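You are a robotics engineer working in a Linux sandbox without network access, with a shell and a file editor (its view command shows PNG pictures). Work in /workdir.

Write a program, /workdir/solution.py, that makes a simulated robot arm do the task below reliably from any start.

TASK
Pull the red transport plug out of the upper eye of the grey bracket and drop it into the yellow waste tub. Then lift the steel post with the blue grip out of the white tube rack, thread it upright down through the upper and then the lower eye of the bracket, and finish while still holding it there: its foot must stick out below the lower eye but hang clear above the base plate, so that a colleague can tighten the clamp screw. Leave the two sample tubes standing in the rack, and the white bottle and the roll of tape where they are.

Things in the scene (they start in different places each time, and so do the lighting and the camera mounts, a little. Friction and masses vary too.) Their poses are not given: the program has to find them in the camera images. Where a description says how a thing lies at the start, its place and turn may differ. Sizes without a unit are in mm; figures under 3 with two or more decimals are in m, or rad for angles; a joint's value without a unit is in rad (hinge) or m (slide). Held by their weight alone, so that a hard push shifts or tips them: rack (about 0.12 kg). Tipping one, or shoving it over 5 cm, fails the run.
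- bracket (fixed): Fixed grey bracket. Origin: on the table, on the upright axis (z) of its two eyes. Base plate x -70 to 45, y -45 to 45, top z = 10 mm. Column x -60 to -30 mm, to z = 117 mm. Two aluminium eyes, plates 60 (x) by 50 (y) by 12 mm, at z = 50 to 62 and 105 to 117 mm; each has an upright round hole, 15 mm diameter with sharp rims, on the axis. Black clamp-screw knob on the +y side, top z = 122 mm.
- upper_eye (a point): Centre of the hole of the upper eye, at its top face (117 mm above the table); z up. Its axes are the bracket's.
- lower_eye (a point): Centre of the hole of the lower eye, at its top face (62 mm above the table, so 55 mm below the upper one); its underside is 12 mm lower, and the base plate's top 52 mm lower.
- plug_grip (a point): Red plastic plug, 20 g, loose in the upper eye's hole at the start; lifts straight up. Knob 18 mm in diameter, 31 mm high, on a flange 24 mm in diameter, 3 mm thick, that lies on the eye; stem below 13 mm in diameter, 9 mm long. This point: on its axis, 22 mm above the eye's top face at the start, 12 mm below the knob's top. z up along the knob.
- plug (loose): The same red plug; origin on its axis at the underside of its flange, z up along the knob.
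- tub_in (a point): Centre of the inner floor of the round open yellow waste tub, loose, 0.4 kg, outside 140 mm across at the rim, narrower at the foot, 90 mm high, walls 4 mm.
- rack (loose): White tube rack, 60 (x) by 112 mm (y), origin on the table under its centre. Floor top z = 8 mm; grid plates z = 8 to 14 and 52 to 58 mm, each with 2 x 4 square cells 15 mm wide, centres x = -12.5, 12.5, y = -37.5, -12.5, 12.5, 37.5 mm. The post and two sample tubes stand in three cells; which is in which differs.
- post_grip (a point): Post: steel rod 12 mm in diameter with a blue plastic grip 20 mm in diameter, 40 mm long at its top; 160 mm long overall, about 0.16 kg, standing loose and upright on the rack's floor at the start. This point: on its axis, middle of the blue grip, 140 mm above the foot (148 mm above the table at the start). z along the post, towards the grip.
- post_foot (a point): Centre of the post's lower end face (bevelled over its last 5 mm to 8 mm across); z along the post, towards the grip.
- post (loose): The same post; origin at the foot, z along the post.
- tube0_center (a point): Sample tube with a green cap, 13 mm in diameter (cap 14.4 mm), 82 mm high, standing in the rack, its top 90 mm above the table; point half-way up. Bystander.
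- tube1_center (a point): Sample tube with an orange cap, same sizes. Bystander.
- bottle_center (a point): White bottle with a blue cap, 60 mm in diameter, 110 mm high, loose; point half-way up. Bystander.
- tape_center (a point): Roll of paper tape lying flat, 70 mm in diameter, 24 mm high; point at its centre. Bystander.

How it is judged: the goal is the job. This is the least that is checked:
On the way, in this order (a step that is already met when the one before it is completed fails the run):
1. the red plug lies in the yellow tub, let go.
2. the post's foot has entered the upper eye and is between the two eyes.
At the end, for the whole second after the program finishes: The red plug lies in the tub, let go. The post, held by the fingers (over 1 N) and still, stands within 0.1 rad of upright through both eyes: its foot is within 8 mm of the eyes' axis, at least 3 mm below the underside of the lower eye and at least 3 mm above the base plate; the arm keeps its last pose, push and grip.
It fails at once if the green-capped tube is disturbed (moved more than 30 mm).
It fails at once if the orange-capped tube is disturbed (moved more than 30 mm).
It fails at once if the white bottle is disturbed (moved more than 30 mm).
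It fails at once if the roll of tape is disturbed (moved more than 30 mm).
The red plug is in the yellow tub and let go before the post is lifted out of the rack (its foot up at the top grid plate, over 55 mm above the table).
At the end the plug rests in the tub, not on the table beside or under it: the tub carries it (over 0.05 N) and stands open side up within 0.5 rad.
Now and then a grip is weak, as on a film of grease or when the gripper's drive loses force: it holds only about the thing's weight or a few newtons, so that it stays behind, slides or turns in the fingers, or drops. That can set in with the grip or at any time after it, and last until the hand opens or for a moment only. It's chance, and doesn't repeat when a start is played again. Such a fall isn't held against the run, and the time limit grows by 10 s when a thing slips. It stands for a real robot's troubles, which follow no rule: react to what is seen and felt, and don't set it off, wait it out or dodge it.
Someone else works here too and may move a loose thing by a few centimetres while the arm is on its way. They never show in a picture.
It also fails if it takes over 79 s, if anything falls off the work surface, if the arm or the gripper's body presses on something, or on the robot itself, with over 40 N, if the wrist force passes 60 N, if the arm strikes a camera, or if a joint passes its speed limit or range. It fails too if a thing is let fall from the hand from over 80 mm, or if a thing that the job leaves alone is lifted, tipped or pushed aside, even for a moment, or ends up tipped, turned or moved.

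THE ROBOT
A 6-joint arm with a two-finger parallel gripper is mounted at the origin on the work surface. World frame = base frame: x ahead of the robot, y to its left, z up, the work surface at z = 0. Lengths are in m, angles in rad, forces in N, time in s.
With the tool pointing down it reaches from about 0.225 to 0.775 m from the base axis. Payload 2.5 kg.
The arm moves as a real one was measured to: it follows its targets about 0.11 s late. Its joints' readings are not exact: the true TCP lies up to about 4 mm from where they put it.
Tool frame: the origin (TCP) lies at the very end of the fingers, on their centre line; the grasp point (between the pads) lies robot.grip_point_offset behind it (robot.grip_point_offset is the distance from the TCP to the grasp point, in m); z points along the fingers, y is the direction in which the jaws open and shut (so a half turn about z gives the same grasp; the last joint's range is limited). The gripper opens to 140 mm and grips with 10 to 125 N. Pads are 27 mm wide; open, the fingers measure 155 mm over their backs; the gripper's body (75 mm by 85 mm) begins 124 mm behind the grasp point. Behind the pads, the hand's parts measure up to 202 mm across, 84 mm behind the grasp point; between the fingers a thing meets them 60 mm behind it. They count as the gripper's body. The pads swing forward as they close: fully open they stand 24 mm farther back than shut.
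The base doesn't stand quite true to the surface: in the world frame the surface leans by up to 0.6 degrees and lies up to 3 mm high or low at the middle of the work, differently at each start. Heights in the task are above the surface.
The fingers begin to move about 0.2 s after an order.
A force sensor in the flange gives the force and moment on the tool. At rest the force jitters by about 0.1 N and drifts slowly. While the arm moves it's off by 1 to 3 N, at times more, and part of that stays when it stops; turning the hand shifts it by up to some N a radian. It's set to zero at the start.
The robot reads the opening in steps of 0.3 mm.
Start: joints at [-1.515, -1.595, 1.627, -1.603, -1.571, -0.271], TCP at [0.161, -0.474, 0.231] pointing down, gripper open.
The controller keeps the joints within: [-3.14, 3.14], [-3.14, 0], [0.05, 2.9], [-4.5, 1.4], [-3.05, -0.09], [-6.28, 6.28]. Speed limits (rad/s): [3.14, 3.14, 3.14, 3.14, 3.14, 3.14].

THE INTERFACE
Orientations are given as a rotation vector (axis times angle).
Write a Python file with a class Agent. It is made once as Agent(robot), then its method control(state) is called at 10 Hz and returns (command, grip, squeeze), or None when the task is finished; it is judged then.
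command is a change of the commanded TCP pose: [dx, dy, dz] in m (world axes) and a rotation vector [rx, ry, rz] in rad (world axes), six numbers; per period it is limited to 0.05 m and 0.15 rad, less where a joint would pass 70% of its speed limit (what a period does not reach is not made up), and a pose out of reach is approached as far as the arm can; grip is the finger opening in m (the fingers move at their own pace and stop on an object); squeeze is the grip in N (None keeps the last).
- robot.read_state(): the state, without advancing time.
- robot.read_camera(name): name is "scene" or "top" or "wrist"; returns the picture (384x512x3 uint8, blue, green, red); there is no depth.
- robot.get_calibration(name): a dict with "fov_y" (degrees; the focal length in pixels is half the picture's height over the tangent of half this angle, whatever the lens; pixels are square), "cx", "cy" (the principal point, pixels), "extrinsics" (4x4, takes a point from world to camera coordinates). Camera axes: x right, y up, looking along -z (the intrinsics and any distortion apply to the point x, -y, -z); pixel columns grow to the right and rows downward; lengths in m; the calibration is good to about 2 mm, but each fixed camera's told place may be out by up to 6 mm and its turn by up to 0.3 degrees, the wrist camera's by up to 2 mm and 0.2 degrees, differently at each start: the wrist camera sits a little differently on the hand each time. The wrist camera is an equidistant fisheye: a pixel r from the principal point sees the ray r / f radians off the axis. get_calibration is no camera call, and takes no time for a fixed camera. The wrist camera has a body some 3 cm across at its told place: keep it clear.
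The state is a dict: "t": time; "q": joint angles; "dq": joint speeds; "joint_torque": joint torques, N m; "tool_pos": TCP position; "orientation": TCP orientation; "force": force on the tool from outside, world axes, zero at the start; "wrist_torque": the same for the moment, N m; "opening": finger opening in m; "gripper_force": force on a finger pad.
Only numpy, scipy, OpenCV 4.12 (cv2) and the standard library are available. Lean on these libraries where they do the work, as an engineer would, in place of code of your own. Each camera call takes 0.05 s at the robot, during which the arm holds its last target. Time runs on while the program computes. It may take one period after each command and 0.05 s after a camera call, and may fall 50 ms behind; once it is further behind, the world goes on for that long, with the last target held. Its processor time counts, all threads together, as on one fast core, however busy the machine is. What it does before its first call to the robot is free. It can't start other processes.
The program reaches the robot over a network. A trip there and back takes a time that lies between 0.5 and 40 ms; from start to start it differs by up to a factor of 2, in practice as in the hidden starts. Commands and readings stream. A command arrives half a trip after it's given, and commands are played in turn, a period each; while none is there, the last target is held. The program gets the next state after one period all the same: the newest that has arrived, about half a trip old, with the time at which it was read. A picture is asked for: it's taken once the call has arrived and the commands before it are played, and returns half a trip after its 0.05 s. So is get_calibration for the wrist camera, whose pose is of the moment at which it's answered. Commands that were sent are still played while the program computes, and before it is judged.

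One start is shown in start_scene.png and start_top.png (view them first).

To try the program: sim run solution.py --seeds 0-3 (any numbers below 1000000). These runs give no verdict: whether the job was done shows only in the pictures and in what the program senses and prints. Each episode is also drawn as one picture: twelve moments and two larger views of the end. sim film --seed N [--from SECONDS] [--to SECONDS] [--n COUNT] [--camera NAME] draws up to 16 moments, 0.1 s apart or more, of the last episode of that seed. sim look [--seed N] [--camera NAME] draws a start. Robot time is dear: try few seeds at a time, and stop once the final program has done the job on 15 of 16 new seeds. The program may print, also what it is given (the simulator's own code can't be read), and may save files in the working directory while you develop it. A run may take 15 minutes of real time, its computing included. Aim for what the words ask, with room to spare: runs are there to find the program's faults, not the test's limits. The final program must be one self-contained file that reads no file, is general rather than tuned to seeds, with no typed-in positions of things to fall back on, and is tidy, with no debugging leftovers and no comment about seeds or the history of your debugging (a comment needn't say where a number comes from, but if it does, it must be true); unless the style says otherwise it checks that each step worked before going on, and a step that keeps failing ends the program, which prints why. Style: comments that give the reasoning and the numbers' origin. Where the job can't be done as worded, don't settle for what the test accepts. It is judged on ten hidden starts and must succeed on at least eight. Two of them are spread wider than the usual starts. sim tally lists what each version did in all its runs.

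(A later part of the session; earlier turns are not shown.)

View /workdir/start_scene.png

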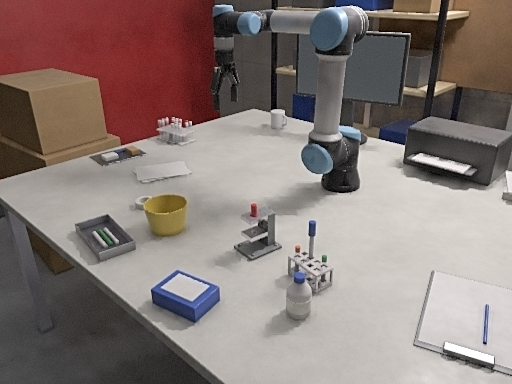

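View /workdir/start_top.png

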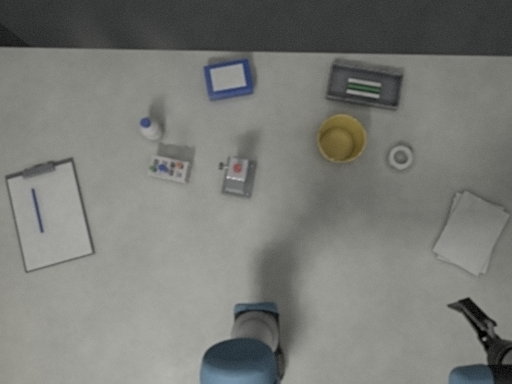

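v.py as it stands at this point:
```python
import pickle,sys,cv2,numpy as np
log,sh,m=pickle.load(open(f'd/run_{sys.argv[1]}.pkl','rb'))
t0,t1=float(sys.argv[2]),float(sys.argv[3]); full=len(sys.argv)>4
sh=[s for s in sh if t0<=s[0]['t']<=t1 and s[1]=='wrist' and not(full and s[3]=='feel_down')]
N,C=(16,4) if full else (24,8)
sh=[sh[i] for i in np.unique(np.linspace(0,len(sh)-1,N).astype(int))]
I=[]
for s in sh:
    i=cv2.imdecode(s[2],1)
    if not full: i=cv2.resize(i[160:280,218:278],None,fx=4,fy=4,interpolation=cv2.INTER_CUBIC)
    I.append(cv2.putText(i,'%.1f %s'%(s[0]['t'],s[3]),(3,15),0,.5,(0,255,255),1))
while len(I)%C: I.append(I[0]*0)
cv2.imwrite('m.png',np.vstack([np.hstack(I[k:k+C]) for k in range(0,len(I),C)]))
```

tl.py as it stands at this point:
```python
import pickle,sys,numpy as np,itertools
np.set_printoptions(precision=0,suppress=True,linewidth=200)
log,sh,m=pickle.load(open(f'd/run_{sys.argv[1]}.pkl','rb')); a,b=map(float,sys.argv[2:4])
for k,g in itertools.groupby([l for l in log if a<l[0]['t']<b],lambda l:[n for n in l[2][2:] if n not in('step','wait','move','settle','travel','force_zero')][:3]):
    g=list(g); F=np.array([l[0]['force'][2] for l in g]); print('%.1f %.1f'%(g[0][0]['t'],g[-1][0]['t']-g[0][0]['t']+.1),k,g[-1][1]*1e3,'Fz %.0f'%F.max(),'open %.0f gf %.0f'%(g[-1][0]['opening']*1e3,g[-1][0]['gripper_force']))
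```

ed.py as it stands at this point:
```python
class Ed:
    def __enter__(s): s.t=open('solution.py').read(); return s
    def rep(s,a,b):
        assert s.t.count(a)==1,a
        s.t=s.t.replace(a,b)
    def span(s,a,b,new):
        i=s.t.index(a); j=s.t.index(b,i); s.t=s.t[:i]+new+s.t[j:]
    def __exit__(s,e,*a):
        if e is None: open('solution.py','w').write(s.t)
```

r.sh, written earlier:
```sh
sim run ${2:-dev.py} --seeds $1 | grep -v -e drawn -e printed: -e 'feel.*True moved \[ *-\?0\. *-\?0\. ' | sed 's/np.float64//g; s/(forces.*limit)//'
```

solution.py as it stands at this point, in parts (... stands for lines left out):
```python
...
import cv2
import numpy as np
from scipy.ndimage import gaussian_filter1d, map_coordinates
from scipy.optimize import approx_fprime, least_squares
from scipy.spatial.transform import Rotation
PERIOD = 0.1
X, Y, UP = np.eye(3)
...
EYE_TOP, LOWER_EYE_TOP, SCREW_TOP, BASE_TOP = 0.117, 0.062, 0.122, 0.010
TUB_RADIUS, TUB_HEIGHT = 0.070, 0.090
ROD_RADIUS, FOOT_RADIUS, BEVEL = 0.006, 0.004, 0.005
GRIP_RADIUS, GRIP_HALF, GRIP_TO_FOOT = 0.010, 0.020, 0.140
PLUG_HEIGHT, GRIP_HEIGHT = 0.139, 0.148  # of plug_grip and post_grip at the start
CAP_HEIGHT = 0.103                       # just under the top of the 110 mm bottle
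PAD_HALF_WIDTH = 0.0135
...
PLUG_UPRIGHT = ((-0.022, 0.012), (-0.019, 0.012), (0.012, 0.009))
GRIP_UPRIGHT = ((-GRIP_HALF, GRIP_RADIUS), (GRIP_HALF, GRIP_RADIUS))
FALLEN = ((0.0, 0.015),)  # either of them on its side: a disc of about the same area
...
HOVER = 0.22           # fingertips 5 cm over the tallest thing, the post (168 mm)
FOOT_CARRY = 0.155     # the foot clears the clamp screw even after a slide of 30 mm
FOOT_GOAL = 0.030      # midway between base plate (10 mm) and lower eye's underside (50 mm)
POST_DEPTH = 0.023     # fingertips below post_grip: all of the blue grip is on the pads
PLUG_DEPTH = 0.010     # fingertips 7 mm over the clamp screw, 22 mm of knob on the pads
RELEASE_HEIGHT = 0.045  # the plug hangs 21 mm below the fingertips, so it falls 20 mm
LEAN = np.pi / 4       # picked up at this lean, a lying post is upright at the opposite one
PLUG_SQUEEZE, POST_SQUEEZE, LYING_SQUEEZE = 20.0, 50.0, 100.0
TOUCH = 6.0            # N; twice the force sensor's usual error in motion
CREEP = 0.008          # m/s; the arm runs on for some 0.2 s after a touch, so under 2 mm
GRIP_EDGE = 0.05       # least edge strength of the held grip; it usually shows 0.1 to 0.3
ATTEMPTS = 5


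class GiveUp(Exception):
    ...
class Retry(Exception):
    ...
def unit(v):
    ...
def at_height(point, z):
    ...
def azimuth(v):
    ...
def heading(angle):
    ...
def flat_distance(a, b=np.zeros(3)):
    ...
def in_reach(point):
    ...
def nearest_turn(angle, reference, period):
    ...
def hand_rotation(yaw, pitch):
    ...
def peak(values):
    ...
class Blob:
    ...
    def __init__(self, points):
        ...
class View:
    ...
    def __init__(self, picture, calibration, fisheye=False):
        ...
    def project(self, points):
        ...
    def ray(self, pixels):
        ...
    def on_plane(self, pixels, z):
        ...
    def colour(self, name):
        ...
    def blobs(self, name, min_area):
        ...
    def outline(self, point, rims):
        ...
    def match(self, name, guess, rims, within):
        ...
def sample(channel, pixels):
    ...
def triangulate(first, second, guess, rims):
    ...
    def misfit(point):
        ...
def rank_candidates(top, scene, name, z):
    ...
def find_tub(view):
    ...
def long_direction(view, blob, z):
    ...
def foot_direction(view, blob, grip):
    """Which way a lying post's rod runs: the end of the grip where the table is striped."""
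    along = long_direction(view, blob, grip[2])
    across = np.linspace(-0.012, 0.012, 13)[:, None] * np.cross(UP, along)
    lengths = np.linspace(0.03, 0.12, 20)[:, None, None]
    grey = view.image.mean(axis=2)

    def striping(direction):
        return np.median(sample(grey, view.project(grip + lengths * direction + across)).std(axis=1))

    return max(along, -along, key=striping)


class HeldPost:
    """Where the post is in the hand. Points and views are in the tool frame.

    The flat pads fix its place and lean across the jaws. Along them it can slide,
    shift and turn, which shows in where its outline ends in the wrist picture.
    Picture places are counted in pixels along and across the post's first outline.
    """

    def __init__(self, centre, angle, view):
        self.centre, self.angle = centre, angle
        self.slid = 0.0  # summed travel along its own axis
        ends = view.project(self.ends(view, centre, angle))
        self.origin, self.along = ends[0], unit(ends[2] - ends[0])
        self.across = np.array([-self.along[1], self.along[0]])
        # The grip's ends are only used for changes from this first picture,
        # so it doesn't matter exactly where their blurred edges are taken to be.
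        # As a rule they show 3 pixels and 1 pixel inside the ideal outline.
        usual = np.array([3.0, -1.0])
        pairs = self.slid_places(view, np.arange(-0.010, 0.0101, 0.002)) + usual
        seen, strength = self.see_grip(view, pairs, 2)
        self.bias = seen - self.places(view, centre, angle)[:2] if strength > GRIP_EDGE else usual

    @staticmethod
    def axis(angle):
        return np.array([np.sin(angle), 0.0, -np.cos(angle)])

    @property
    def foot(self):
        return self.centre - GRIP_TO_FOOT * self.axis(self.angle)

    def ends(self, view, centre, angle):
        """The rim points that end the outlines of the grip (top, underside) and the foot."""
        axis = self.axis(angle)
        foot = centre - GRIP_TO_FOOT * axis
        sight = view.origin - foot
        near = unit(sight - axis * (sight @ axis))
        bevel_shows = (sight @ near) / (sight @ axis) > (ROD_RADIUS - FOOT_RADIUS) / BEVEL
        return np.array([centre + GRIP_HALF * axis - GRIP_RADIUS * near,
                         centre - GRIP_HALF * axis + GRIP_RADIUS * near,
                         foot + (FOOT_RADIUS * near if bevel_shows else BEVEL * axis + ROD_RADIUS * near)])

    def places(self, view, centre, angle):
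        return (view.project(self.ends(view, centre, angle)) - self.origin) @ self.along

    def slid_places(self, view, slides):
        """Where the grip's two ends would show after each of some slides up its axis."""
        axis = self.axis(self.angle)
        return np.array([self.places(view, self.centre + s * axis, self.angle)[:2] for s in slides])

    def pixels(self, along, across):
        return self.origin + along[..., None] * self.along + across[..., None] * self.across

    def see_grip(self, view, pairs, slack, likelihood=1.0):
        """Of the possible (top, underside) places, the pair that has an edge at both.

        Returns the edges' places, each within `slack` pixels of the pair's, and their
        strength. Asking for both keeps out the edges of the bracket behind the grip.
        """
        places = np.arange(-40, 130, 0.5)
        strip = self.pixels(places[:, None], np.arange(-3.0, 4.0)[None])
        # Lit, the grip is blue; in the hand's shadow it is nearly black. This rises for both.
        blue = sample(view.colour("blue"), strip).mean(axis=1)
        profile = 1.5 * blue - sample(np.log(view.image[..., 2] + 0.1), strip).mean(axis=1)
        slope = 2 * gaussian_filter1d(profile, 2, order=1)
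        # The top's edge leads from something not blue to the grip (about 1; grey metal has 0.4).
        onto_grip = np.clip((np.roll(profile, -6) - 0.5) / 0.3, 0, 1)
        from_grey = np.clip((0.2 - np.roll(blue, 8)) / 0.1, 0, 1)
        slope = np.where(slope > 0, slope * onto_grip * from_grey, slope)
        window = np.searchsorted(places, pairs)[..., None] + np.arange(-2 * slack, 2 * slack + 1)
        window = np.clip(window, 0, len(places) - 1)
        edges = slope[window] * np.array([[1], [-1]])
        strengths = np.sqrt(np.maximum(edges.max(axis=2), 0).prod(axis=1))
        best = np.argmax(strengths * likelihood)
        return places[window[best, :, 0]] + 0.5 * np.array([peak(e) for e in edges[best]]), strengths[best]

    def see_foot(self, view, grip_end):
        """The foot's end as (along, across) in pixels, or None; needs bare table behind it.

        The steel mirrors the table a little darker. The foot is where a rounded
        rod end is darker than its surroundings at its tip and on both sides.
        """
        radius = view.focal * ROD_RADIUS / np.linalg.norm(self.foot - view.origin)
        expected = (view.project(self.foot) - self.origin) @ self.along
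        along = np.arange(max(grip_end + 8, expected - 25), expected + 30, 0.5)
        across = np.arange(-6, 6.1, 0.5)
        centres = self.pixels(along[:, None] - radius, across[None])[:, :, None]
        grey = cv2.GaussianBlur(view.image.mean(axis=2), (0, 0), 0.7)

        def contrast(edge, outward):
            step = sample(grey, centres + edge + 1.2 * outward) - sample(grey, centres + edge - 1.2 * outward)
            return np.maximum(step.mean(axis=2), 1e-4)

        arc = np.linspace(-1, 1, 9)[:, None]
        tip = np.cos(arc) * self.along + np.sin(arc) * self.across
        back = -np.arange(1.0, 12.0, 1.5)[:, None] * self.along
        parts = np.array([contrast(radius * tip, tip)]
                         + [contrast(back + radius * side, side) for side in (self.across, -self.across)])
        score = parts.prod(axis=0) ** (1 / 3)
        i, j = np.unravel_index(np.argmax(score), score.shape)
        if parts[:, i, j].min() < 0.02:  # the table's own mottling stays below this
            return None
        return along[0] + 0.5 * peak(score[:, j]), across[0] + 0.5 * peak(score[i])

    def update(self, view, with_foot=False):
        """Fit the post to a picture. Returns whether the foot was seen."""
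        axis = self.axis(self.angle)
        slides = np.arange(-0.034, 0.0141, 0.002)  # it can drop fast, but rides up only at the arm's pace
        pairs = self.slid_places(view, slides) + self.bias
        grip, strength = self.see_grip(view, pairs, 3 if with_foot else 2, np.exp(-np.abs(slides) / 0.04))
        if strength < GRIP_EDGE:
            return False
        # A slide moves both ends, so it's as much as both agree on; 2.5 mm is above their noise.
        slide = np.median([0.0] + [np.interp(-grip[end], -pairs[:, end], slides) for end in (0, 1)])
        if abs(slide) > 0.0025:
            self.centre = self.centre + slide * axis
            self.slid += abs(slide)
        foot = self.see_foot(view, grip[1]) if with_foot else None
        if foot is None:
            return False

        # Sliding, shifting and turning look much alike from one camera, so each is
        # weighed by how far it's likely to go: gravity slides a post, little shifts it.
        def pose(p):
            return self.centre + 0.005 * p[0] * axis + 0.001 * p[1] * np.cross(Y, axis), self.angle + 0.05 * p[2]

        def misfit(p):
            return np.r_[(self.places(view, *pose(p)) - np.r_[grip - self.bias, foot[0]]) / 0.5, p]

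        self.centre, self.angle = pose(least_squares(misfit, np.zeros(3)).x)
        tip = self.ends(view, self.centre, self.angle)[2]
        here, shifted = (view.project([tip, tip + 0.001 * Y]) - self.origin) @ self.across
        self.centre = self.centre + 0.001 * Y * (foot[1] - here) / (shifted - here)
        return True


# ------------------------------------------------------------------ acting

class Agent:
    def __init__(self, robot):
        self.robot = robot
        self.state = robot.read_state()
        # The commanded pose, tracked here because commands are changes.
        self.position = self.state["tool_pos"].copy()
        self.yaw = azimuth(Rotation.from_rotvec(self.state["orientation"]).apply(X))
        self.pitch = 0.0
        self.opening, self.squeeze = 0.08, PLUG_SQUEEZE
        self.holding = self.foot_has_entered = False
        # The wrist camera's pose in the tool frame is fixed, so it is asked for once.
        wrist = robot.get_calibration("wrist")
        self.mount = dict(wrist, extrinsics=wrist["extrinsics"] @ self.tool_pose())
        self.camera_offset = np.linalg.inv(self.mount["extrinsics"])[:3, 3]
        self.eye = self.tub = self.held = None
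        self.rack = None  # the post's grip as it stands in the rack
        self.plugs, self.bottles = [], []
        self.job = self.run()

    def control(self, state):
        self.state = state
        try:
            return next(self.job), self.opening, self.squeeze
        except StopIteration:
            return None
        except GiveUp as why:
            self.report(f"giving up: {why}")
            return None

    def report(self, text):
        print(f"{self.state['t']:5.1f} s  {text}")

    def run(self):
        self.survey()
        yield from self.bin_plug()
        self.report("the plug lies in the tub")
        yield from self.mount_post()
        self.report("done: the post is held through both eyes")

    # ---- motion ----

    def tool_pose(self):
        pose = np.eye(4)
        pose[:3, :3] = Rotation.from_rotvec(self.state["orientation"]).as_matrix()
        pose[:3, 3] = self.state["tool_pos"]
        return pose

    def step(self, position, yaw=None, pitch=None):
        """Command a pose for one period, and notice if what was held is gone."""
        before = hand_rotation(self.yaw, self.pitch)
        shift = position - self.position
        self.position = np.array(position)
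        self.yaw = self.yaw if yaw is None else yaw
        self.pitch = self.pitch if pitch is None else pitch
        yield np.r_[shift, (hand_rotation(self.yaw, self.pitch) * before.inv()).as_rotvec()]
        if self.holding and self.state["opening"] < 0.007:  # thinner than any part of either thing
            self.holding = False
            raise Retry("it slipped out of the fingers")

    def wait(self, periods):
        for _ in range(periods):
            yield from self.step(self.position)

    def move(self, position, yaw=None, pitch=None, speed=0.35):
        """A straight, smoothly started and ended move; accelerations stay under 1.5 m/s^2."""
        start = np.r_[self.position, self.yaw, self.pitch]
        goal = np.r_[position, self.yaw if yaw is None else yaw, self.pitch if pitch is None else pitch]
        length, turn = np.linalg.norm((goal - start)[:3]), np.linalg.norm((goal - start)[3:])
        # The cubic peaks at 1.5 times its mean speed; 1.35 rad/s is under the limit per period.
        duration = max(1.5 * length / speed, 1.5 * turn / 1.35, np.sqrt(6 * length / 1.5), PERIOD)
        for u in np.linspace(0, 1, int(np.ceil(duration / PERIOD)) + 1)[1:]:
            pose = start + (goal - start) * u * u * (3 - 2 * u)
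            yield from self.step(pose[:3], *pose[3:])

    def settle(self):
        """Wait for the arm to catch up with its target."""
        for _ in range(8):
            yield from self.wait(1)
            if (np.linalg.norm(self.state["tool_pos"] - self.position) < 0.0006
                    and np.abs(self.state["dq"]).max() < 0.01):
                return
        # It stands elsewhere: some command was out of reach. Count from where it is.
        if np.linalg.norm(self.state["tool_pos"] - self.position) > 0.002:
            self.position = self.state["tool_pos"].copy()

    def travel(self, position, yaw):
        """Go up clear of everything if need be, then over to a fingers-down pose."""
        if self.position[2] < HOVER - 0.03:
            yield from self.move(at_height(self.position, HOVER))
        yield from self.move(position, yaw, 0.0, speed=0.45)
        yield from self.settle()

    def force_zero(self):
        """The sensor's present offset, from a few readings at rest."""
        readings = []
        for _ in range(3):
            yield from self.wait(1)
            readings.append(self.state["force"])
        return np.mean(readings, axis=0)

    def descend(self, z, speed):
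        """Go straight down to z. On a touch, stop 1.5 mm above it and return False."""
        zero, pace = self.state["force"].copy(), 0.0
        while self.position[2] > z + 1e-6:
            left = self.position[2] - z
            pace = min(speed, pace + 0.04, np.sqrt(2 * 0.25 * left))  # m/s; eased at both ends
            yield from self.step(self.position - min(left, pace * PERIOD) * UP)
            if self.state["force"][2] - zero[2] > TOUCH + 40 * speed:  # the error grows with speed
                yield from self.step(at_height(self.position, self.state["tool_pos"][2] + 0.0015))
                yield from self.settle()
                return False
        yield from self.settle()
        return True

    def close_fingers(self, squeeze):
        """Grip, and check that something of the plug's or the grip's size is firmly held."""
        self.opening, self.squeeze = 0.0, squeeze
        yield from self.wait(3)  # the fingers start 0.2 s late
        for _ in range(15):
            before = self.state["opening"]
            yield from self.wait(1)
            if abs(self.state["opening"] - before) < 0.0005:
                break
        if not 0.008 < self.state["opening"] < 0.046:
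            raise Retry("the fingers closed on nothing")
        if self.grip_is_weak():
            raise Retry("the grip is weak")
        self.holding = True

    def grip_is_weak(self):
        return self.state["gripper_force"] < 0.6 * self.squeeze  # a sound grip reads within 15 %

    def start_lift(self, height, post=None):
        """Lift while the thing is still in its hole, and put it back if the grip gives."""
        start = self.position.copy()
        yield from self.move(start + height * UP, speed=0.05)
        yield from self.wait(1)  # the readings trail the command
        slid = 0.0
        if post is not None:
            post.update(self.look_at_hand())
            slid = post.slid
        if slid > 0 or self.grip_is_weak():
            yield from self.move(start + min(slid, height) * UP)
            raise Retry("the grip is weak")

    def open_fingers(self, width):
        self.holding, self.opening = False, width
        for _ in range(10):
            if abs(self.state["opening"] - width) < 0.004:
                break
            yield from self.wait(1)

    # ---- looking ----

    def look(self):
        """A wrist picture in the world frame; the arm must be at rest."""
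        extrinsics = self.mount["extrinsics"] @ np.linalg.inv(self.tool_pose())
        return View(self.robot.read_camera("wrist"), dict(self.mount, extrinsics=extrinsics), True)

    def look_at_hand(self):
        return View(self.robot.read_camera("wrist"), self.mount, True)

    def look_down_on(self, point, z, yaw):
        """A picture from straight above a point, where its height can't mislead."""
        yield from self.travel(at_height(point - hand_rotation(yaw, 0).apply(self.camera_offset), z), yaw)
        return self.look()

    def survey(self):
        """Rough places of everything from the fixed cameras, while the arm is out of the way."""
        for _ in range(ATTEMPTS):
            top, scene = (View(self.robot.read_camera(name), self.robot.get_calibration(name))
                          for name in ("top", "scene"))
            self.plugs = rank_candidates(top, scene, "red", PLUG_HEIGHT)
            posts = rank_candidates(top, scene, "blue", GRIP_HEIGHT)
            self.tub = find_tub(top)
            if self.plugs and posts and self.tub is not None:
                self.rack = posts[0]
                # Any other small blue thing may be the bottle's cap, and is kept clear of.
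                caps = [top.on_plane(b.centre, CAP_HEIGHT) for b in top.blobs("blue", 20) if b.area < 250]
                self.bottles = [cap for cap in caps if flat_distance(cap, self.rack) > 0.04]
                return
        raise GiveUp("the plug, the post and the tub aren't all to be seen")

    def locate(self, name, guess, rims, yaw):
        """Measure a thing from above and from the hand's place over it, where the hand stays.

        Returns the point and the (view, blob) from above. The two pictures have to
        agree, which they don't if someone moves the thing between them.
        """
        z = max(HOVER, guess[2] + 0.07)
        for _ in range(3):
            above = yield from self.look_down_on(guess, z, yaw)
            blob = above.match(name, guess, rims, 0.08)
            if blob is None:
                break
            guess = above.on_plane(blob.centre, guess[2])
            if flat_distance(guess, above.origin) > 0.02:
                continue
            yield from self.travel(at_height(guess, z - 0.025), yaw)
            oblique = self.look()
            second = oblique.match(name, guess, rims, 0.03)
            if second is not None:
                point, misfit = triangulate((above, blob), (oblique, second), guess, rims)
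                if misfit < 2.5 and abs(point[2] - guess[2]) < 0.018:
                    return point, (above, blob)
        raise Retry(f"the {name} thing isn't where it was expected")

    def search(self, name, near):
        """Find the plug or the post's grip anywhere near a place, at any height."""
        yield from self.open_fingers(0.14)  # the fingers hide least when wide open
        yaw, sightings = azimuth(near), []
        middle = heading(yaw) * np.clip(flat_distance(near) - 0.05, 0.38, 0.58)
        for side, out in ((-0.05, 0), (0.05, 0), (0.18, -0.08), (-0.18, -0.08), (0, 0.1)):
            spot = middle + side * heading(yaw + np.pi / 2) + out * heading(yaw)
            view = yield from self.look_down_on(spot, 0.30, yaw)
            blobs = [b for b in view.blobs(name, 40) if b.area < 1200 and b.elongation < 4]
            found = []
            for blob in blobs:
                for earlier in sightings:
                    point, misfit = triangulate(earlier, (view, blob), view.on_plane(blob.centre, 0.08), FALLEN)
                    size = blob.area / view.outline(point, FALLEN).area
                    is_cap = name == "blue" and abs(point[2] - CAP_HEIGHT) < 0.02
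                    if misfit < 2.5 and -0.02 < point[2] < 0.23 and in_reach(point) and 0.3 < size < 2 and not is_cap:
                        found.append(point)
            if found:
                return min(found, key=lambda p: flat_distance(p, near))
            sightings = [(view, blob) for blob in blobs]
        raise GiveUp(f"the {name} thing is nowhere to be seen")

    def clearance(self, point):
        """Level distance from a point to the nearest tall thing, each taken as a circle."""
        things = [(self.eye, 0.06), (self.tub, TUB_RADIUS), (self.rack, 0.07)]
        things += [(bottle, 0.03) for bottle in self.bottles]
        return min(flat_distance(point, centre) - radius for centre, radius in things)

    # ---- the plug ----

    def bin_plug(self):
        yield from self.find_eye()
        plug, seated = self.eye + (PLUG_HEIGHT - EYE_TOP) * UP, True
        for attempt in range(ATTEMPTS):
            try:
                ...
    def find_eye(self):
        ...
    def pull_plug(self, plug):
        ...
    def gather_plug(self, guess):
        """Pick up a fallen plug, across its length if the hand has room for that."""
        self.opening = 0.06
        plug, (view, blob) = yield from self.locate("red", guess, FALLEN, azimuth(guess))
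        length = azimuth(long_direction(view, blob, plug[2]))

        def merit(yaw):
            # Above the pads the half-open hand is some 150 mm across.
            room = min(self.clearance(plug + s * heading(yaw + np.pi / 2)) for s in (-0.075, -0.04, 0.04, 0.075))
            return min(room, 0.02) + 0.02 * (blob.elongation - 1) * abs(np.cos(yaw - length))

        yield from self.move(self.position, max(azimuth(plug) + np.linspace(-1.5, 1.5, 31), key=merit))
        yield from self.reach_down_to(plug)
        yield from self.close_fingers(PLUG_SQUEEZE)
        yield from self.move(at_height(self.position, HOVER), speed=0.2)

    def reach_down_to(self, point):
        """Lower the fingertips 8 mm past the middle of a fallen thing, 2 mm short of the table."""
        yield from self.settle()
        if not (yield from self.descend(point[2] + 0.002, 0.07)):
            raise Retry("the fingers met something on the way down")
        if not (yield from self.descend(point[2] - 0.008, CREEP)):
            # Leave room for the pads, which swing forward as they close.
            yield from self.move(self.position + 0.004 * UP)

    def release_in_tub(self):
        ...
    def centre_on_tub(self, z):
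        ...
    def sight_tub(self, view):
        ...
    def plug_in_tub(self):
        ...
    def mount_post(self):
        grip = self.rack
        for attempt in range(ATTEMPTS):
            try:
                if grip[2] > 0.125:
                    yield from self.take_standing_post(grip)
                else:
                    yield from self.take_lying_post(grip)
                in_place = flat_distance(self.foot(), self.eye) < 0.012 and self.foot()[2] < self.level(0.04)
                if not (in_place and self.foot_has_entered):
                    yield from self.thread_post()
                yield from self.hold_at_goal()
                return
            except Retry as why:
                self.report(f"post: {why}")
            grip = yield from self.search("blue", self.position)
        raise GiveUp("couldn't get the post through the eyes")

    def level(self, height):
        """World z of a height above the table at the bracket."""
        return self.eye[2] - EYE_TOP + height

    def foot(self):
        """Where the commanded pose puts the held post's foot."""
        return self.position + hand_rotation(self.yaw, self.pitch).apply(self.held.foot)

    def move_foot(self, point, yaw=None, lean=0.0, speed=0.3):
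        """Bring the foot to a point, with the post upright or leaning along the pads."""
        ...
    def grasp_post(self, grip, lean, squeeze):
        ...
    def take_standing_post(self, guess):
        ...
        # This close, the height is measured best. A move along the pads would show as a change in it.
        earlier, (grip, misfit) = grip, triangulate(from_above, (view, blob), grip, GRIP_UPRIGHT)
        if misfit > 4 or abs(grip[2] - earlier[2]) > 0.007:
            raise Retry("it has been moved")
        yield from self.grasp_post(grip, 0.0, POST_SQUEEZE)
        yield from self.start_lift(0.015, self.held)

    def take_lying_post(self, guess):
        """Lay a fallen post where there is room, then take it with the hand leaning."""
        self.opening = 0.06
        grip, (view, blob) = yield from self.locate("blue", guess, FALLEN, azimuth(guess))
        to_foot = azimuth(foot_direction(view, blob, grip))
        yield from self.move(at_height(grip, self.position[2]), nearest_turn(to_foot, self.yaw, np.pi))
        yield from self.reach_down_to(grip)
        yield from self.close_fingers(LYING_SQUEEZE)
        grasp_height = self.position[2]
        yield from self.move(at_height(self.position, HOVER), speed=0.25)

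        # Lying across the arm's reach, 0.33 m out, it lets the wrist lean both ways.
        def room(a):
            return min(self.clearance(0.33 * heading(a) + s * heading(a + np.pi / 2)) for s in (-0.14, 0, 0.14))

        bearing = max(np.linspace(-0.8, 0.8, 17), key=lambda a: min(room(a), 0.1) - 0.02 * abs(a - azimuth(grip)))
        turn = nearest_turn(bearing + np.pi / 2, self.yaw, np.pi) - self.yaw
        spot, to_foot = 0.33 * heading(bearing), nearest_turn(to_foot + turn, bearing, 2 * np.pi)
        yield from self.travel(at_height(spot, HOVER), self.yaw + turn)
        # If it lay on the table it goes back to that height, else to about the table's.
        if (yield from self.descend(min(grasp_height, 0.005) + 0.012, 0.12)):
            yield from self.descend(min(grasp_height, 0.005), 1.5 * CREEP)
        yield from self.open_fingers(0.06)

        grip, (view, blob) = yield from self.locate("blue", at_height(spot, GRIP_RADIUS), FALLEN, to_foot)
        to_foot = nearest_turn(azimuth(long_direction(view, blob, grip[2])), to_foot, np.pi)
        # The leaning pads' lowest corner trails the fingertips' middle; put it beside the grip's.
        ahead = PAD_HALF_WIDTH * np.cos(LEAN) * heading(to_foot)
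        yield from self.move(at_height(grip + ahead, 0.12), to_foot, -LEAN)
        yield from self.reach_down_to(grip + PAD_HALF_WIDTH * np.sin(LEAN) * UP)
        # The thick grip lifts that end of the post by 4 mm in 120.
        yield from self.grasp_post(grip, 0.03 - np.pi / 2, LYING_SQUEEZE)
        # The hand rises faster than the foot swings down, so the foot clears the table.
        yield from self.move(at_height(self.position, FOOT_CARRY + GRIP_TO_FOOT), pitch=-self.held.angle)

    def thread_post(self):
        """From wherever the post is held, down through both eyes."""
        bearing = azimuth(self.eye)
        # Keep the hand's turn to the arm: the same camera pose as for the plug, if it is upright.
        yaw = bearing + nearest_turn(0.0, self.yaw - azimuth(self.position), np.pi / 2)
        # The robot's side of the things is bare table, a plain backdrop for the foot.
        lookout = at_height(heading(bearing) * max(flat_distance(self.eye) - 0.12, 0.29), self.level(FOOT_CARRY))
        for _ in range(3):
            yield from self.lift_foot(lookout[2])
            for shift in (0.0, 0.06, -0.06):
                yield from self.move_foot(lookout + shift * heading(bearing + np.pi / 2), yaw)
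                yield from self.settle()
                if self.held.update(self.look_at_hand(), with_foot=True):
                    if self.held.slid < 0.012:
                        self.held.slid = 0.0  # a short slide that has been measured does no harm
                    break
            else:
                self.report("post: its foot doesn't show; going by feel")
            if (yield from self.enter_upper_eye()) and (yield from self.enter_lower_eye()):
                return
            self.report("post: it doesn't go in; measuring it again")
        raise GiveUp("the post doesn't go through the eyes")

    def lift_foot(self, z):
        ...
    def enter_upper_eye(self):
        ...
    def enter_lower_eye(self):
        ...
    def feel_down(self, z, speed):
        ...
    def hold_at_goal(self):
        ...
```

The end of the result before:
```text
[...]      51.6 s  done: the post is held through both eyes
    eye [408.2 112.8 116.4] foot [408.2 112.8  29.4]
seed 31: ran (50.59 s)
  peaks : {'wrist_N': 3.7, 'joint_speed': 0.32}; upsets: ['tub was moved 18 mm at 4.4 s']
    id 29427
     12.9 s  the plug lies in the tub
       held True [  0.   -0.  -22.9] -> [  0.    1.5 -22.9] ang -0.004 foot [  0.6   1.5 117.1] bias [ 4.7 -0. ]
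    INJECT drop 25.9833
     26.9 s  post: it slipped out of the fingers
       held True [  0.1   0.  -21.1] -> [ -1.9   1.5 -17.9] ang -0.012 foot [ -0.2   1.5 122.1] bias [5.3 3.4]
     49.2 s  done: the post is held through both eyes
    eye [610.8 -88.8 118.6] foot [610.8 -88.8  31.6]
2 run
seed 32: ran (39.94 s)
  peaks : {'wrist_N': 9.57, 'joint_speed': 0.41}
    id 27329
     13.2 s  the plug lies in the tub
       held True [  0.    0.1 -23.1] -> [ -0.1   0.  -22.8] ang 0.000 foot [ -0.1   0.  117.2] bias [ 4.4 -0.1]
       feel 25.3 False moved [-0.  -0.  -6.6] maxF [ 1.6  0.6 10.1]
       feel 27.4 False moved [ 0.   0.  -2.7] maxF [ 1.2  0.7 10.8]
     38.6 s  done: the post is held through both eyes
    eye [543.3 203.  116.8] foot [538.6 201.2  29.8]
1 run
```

```bash
cd /workdir; python3 v.py 1346 21 65 f; cp m.png m2.png; python3 v.py 11144 20 30 f;  python3 tl.py 1346 21 65
```

View /workdir/m2.png

View /workdir/m.png

```text
21.0 0.4 ['thread_post', 'thread_post', 'move_foot'] [566.  20. 278.] Fz 2 open 8 gf 0
21.4 0.8 ['search', 'open_fingers'] [566.  20. 278.] Fz 1 open 122 gf 0
22.2 2.0 ['search', 'look_down_on'] [428.  75. 300.] Fz 1 open 140 gf 0
24.3 1.1 ['take_lying_post', 'locate', 'look_down_on'] [485.  53. 220.] Fz 2 open 60 gf 0
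25.3 1.0 ['take_lying_post', 'locate'] [572.  54. 195.] Fz 2 open 60 gf 0
26.3 1.4 ['take_lying_post'] [572.  55. 195.] Fz 1 open 60 gf 0
27.7 0.3 ['take_lying_post', 'reach_down_to'] [572.  55. 195.] Fz 1 open 60 gf 0
28.0 2.0 ['take_lying_post', 'reach_down_to', 'descend'] [572.  55.  88.] Fz 37 open 60 gf 2
30.0 0.6 ['search', 'open_fingers'] [572.  55.  88.] Fz 1 open 132 gf 0
30.6 3.6 ['search', 'look_down_on'] [432. 102. 300.] Fz 2 open 140 gf 0
34.2 1.0 ['take_lying_post', 'locate', 'look_down_on'] [486.  53. 220.] Fz 1 open 60 gf 0
35.2 1.0 ['take_lying_post', 'locate'] [573.  54. 195.] Fz 2 open 60 gf 0
36.2 0.9 ['take_lying_post', 'locate', 'look_down_on'] [487.  57. 220.] Fz 1 open 60 gf 0
37.0 1.0 ['take_lying_post', 'locate'] [573.  54. 195.] Fz 2 open 60 gf 0
38.0 0.8 ['take_lying_post', 'locate', 'look_down_on'] [487.  57. 220.] Fz 1 open 60 gf 0
38.8 0.9 ['take_lying_post', 'locate'] [573.  54. 195.] Fz 1 open 60 gf 0
39.8 0.7 ['search', 'open_fingers'] [573.  54. 195.] Fz 1 open 132 gf 0
40.4 2.3 ['search', 'look_down_on'] [432. 101. 300.] Fz 2 open 140 gf 0
42.7 1.0 ['take_lying_post', 'locate', 'look_down_on'] [486.  53. 220.] Fz 2 open 60 gf 0
43.8 1.0 ['take_lying_post', 'locate'] [572.  54. 195.] Fz 2 open 60 gf 0
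44.7 1.4 ['take_lying_post'] [572.  55. 195.] Fz 2 open 60 gf 0
46.1 0.3 ['take_lying_post', 'reach_down_to'] [572.  55. 195.] Fz 0 open 60 gf 0
46.5 2.1 ['take_lying_post', 'reach_down_to', 'descend'] [572.  55.  88.] Fz 36 open 60 gf 0
48.5 0.6 ['search', 'open_fingers'] [572.  55.  88.] Fz 1 open 132 gf 0
49.1 3.6 ['search', 'look_down_on'] [432. 102. 300.] Fz 2 open 140 gf 0
52.7 1.1 ['take_lying_post', 'locate', 'look_down_on'] [486.  53. 220.] Fz 1 open 60 gf 0
53.8 1.0 ['take_lying_post', 'locate'] [573.  54. 195.] Fz 1 open 60 gf 0
54.7 0.8 ['take_lying_post', 'locate', 'look_down_on'] [487.  56. 220.] Fz 1 open 60 gf 0
55.6 0.9 ['take_lying_post', 'locate'] [573.  54. 195.] Fz 2 open 60 gf 0
56.5 1.5 ['take_lying_post'] [573.  55. 195.] Fz 1 open 60 gf 0
58.0 0.3 ['take_lying_post', 'reach_down_to'] [573.  55. 195.] Fz 1 open 60 gf 0
58.3 2.1 ['take_lying_post', 'reach_down_to', 'descend'] [573.  55.  88.] Fz 36 open 60 gf 0
60.4 0.6 ['search', 'open_fingers'] [573.  55.  88.] Fz 1 open 132 gf 0
61.0 3.6 ['search', 'look_down_on'] [432. 102. 300.] Fz 2 open 140 gf 0
64.5 0.1 [] [432. 102. 300.] Fz 0 open 140 gf 0
```

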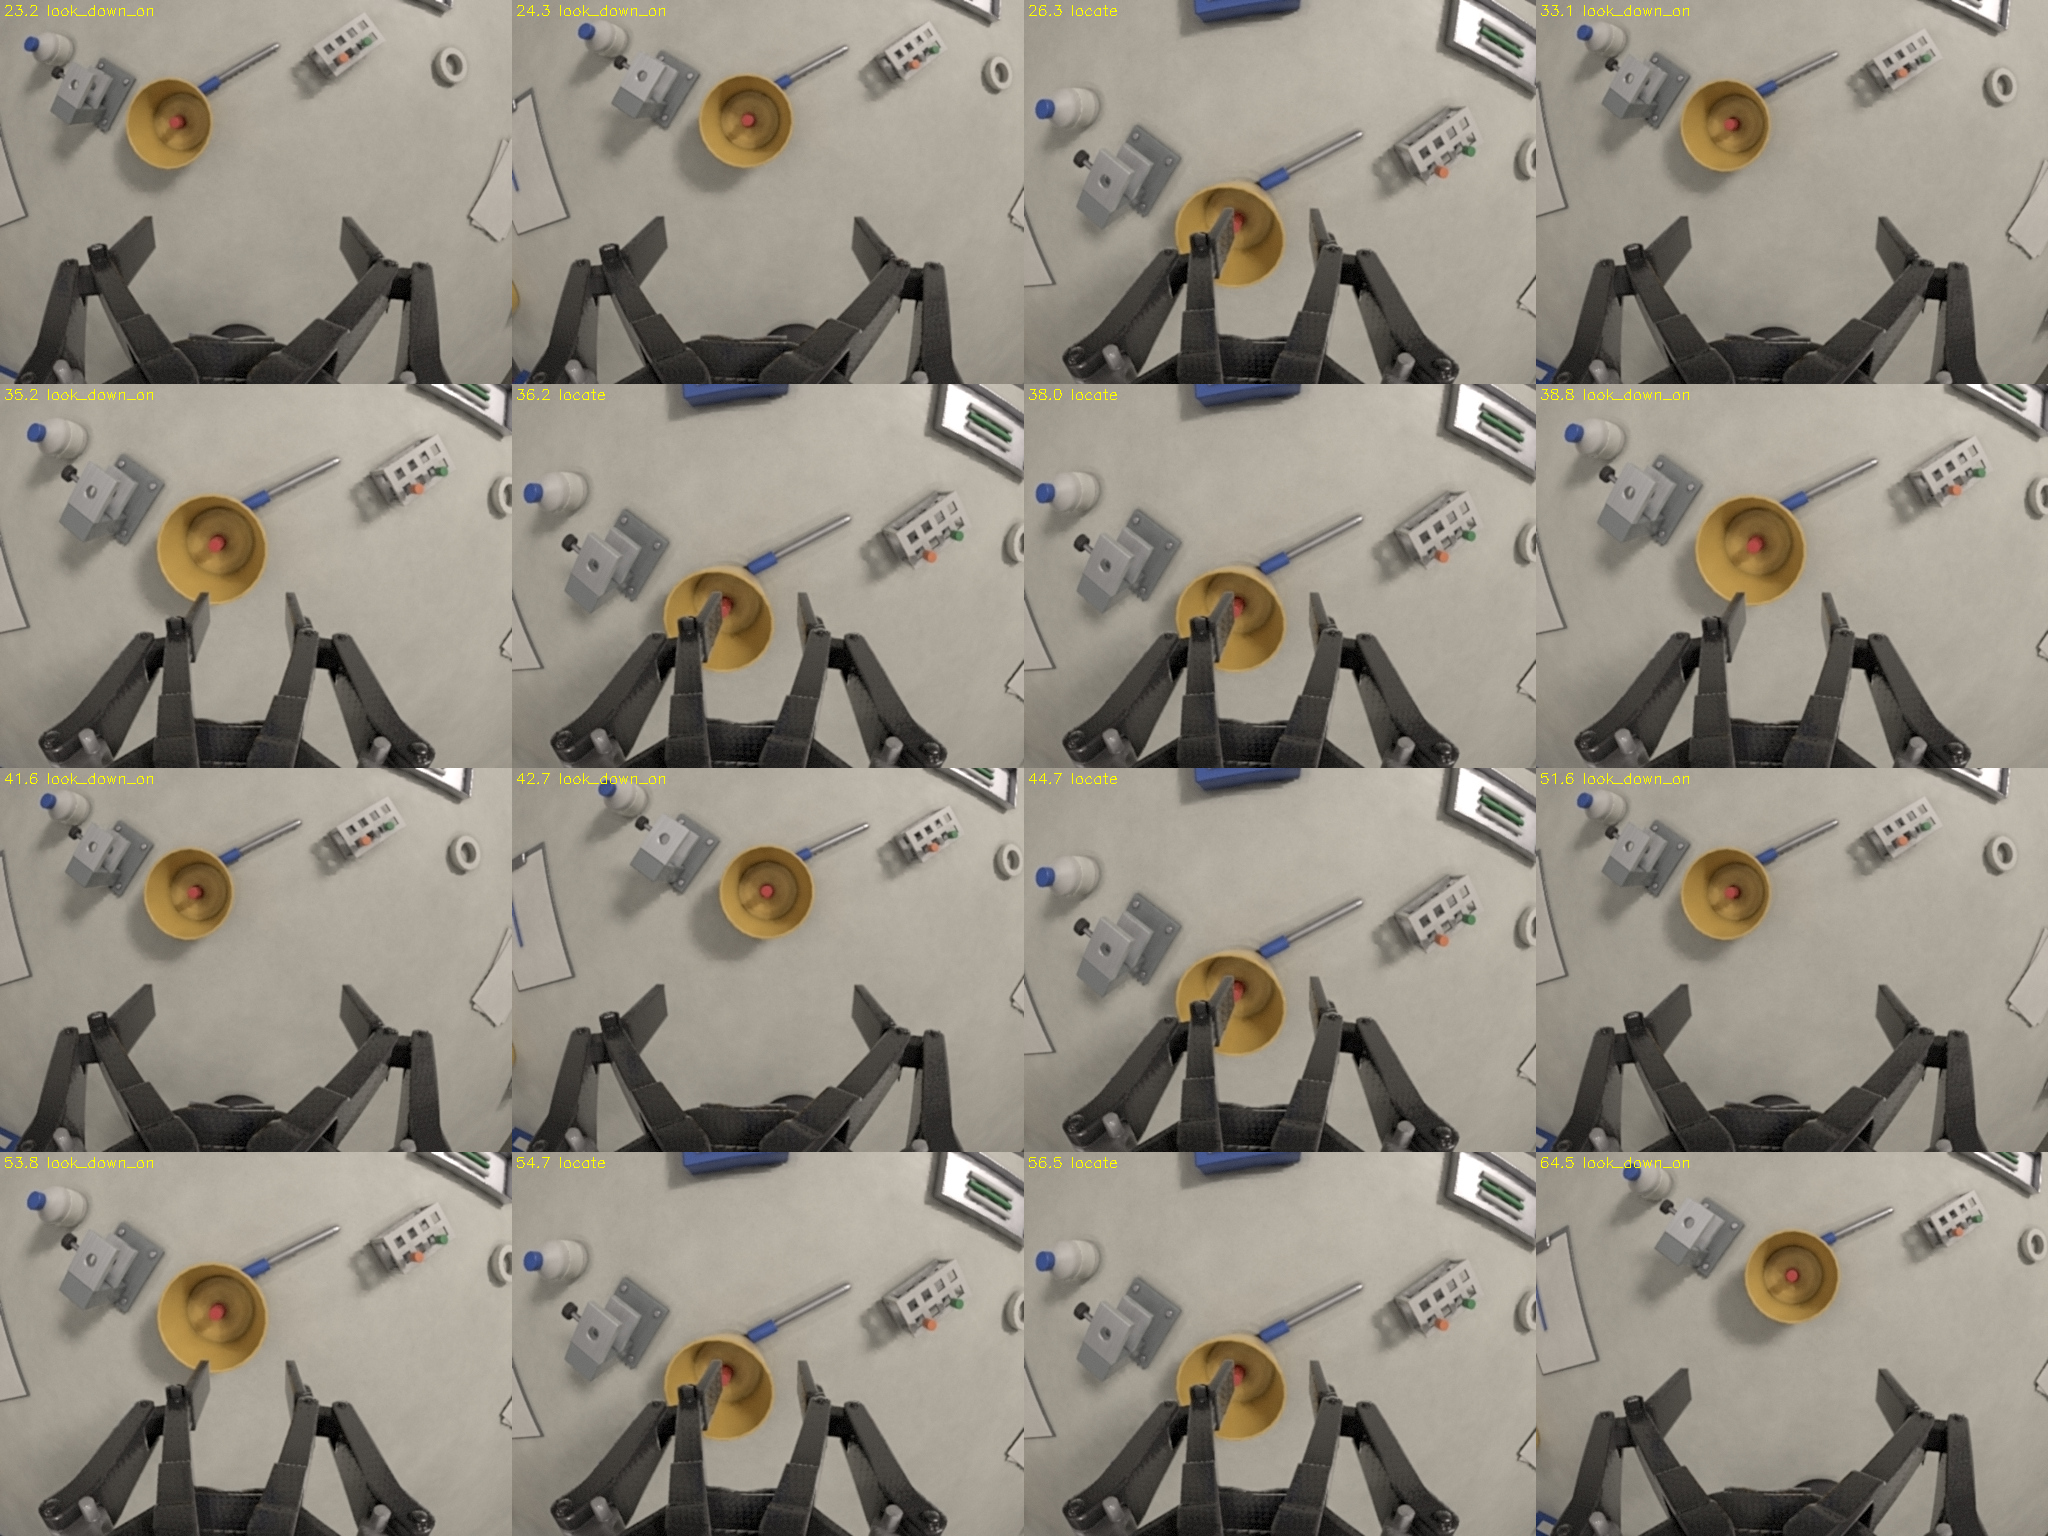

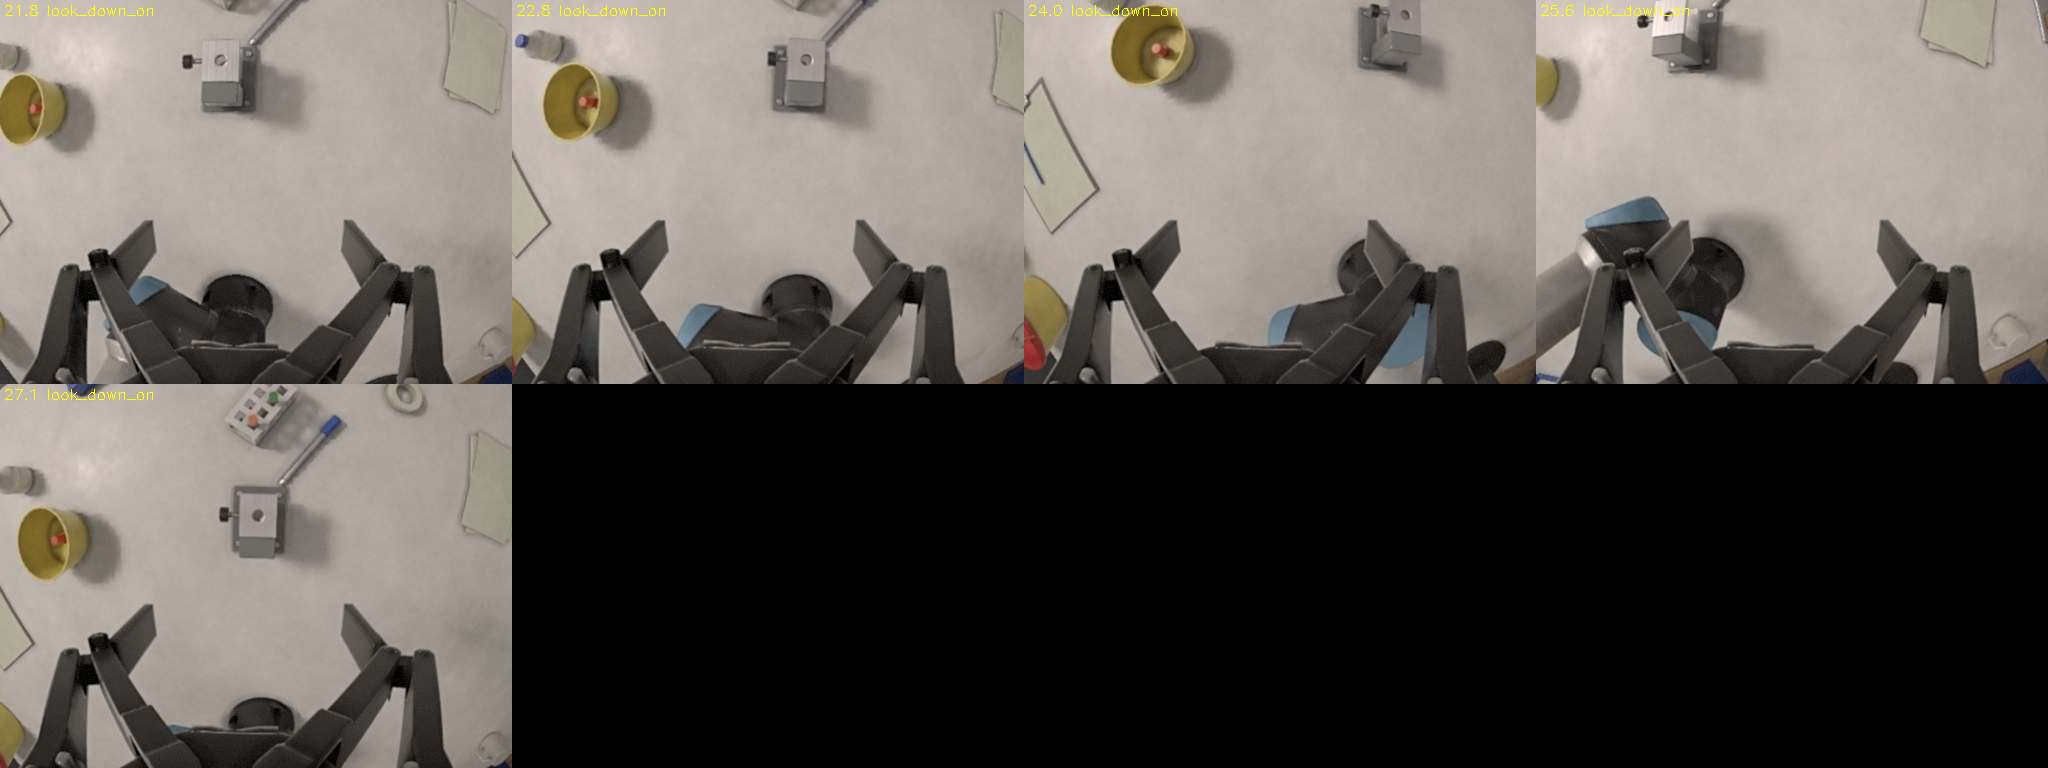

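```bash
cd /workdir; python3 - <<'E'
from ed import Ed
with Ed() as e:
    e.rep("# As a rule they show 3 pixels and 1 pixel inside the ideal outline.","# As a rule the top shows 4.4 pixels inside the ideal outline, the underside on it.")
    e.rep("usual = np.array([3.0, -1.0])","usual = np.array([4.4, 0.0])")
    e.rep("seen, strength = self.see_grip(view, pairs, 2)","seen, strength = self.see_grip(view, pairs, 1 if abs(angle) < 0.1 else 4)  # less sure if leaning")
    e.rep('''                if misfit < 2.5 and abs(point[2] - guess[2]) < 0.018:
                    return point, (above, blob)
''','''                if rims is FALLEN and misfit < 5 and abs(point[2] - guess[2]) < 0.04:
                    # Partly hidden, a thing's height comes out wrong; so low, it lies on the table.
                    if point[2] < self.level(0.035):
                        point = above.on_plane(blob.centre, np.clip(point[2], self.level(0.006), self.level(0.014)))
                    return point, (above, blob)
                if misfit < 2.5 and abs(point[2] - guess[2]) < 0.018:
                    return point, (above, blob)
''')
    e.span("        yaw, sightings = azimuth(near), []","            blobs = [b for",'''        sightings = []
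        # (turn about the base, distance from it); a view reaches 0.2 m out and 0.3 m in.
        for turn, distance in ((-0.08, 0.58), (0.08, 0.58), (0.4, 0.62), (0.4, 0.48), (0.0, 0.42),
                               (-0.4, 0.48), (-0.4, 0.62), (0.0, 0.7)):
            yaw = azimuth(near) + turn
            view = yield from self.look_down_on(distance * heading(yaw), 0.32, yaw)
''')
    e.rep('''            sightings = [(view, blob) for blob in blobs]''','''            sightings = sightings[-4:] + [(view, blob) for blob in blobs]''')
    e.rep('''    # ---- the plug ----
''','''    def hand_room(self, point, yaw):
        """Clearance of a hand that reaches down there; half open it is 150 mm by 30 mm."""
        return min(self.clearance(point + s * heading(yaw + np.pi / 2)) for s in np.linspace(-0.075, 0.075, 5)) - 0.015

    def level(self, height):
        """World z of a height above the table at the bracket."""
        return self.eye[2] - EYE_TOP + height

    # ---- the plug ----
''')
    e.rep('''    def level(self, height):
        """World z of a height above the table at the bracket."""
        return self.eye[2] - EYE_TOP + height

    def foot(self)''','    def foot(self)')
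    e.span("            # Above the pads the half-open","\n        yield from self.move(self.position, max(",'''            return min(self.hand_room(plug, yaw), 0.01) + 0.02 * (blob.elongation - 1) * abs(np.cos(yaw - length))
''')
    e.rep("self.descend(point[2] + 0.002, 0.07)","self.descend(point[2] + 0.002, 0.06)")
    e.span("    def take_lying_post","    def thread_post",'''    def take_lying_post(self, guess):
        """Take a fallen post with the hand leaning, and turn it upright."""
        self.opening = 0.06
        spot, to_foot = yield from self.lay_post_in_the_open(guess)
        grip, (view, blob) = yield from self.locate("blue", spot, FALLEN, to_foot)
        to_foot = nearest_turn(azimuth(long_direction(view, blob, grip[2])), to_foot, np.pi)
        # The leaning pads' lowest corner is what has to come down beside the grip's middle.
        corner_to_tip = PAD_HALF_WIDTH * (np.cos(LEAN) * heading(to_foot) + np.sin(LEAN) * UP)
        yield from self.move(at_height(grip + corner_to_tip, 0.09), to_foot, -LEAN)
        yield from self.reach_down_to(grip + corner_to_tip)
        # The thick grip lifts that end of the post by 4 mm in 120.
        yield from self.grasp_post(grip, 0.03 - np.pi / 2, LEANING_SQUEEZE)
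        # The hand rises faster than the foot swings down, so the foot clears the table.
        yield from self.move(at_height(self.position, FOOT_CARRY + GRIP_TO_FOOT), pitch=-self.held.angle)

    def lay_post_in_the_open(self, guess):
        """Move a fallen post to where the hand can lean; returns its grip and its foot's azimuth."""
        grip, (view, blob) = yield from self.locate("blue", guess, FALLEN, azimuth(guess))
        to_foot = azimuth(foot_direction(view, blob, grip))
        # Take it where the hand has room, and as near to the grip as that allows.
        offset = max(np.linspace(0, 0.12, 13),
                     key=lambda s: min(self.hand_room(grip + s * heading(to_foot), to_foot), 0.015) - 0.02 * s)
        place = grip + offset * heading(to_foot)
        yield from self.move(at_height(place, self.position[2]), nearest_turn(to_foot, self.yaw, np.pi))
        yield from self.reach_down_to(place)
        yield from self.close_fingers(POST_SQUEEZE)
        on_table = min(self.position[2], self.level(0.008))
        yield from self.move(at_height(self.position, HOVER), speed=0.25)

        # Lying across the arm's reach, 0.33 m out, it lets the wrist lean both ways.
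        def merit(a):
            room = min(self.clearance(0.33 * heading(a) + s * heading(a + np.pi / 2)) for s in (-0.14, 0, 0.14))
            return min(room, 0.1) - 0.02 * abs(a - azimuth(grip))

        bearing = max(np.linspace(-0.8, 0.8, 17), key=merit)
        turn = nearest_turn(bearing + np.pi / 2, self.yaw, np.pi) - self.yaw
        spot, to_foot = 0.33 * heading(bearing), nearest_turn(to_foot + turn, bearing, 2 * np.pi)
        yield from self.travel(at_height(spot + offset * heading(to_foot), HOVER), self.yaw + turn)
        if (yield from self.descend(on_table + 0.012, 0.12)):
            yield from self.descend(on_table, 1.5 * CREEP)
        yield from self.open_fingers(0.06)
        return at_height(spot, self.level(GRIP_RADIUS)), to_foot

''')
    e.rep("PLUG_SQUEEZE, POST_SQUEEZE, LYING_SQUEEZE = 20.0, 50.0, 100.0","PLUG_SQUEEZE, POST_SQUEEZE = 20.0, 50.0  # N; many times their weights of 0.2 and 1.6 N\nLEANING_SQUEEZE = 100.0  # the pads' corners alone must keep the level post from turning")
    e.rep("            grip = yield from self.search(\"blue\", self.position)\n","            if attempt < ATTEMPTS - 1:\n                grip = yield from self.search(\"blue\", self.position)\n")
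E
echo '{"drop":{"a":["thread_post/move_foot",5]}}' > opt.json; sh r.sh 28-29;  sh r.sh 33-34
echo '{"drop":{"b":["pull_plug",6]}}' > opt.json; sh r.sh 35
```

```text
seed 28: ran (72.25 s)
  peaks : {'wrist_N': 58.66, 'joint_speed': 0.46}
    id 1346
     13.6 s  the plug lies in the tub
    INJECT drop 20.625
     21.4 s  post: it slipped out of the fingers
     32.8 s  post: the fingers closed on nothing
     46.0 s  post: the fingers closed on nothing
     59.5 s  post: the fingers closed on nothing
     71.0 s  post: the fingers met something on the way down
     71.0 s  giving up: couldn't get the post through the eyes
    eye [574.4 258.1 120.6] foot [577.5  58.7 -31.9]
seed 29: ran (72.18 s)
  peaks : {'wrist_N': 6.22, 'joint_speed': 0.46}
    id 11144
      5.2 s  plug: the grip is weak
     18.6 s  the plug lies in the tub
    INJECT drop 25.675
     26.5 s  post: it slipped out of the fingers
       held True [-7.9  0.  -5.6] -> [-7.3 -1.  -1.8] ang -0.701 foot [ 83.   -1.  105.2] bias [-5.7 -5.1]
     70.8 s  done: the post is held through both eyes
    eye [ 446.3 -108.3  122.4] foot [ 446.3 -108.3   35.4]
2 run
seed 33: ran (63.93 s)
  peaks : {'wrist_N': 22.79, 'joint_speed': 0.43}; upsets: ['tub was moved 18 mm at 8.3 s']
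    id 2
     13.6 s  the plug lies in the tub
    INJECT drop 20.725
     21.5 s  post: it slipped out of the fingers
       held True [-7.9  0.  -5.6] -> [-7.4 -0.9 -2.3] ang -0.760 foot [89.  -0.9 99.2] bias [-3.3 -0.8]
     62.6 s  done: the post is held through both eyes
    eye [607.2  66.8 111.5] foot [607.1  66.8  24.5]
seed 34: ran (74.73 s)
  peaks : {'wrist_N': 16.95, 'joint_speed': 0.46}
    id 24051
     12.8 s  the plug lies in the tub
       held False [  0.    0.1 -22.8] -> [ 0.   0.1 -9.6] ang 0.000 foot [  0.    0.1 130.4] bias [ 4.5 -0.4]
     18.1 s  post: the grip is weak
    INJECT drop 27.9333
     28.7 s  post: it slipped out of the fingers
       held True [-7.9  0.  -5.6] -> [-7.7  1.8 -4.7] ang -0.716 foot [ 84.1   1.8 100.9] bias [-1.1 -4.7]
       feel 72.3 True moved [  0.2   0.2 -20. ] maxF [1.7 2.8 1.5]
     73.4 s  done: the post is held through both eyes
    eye [529.9 -95.7 115. ] foot [530.1 -95.5  28. ]
2 run
seed 35: ran (48.36 s)
  peaks : {'wrist_N': 2.7, 'joint_speed': 0.41}; upsets: ['tub was moved 22 mm at 19.6 s']
    id 11072
    INJECT drop 5.1083
      5.9 s  plug: it slipped out of the fingers
     26.1 s  the plug lies in the tub
       held True [  0.    0.2 -22.8] -> [  0.1   0.6 -22.9] ang 0.007 foot [ -1.    0.6 117.1] bias [ 3.2 -0.6]
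     47.0 s  done: the post is held through both eyes
    eye [ 565.7 -298.1  111.3] foot [ 565.7 -298.1   24.3]
1 run
```

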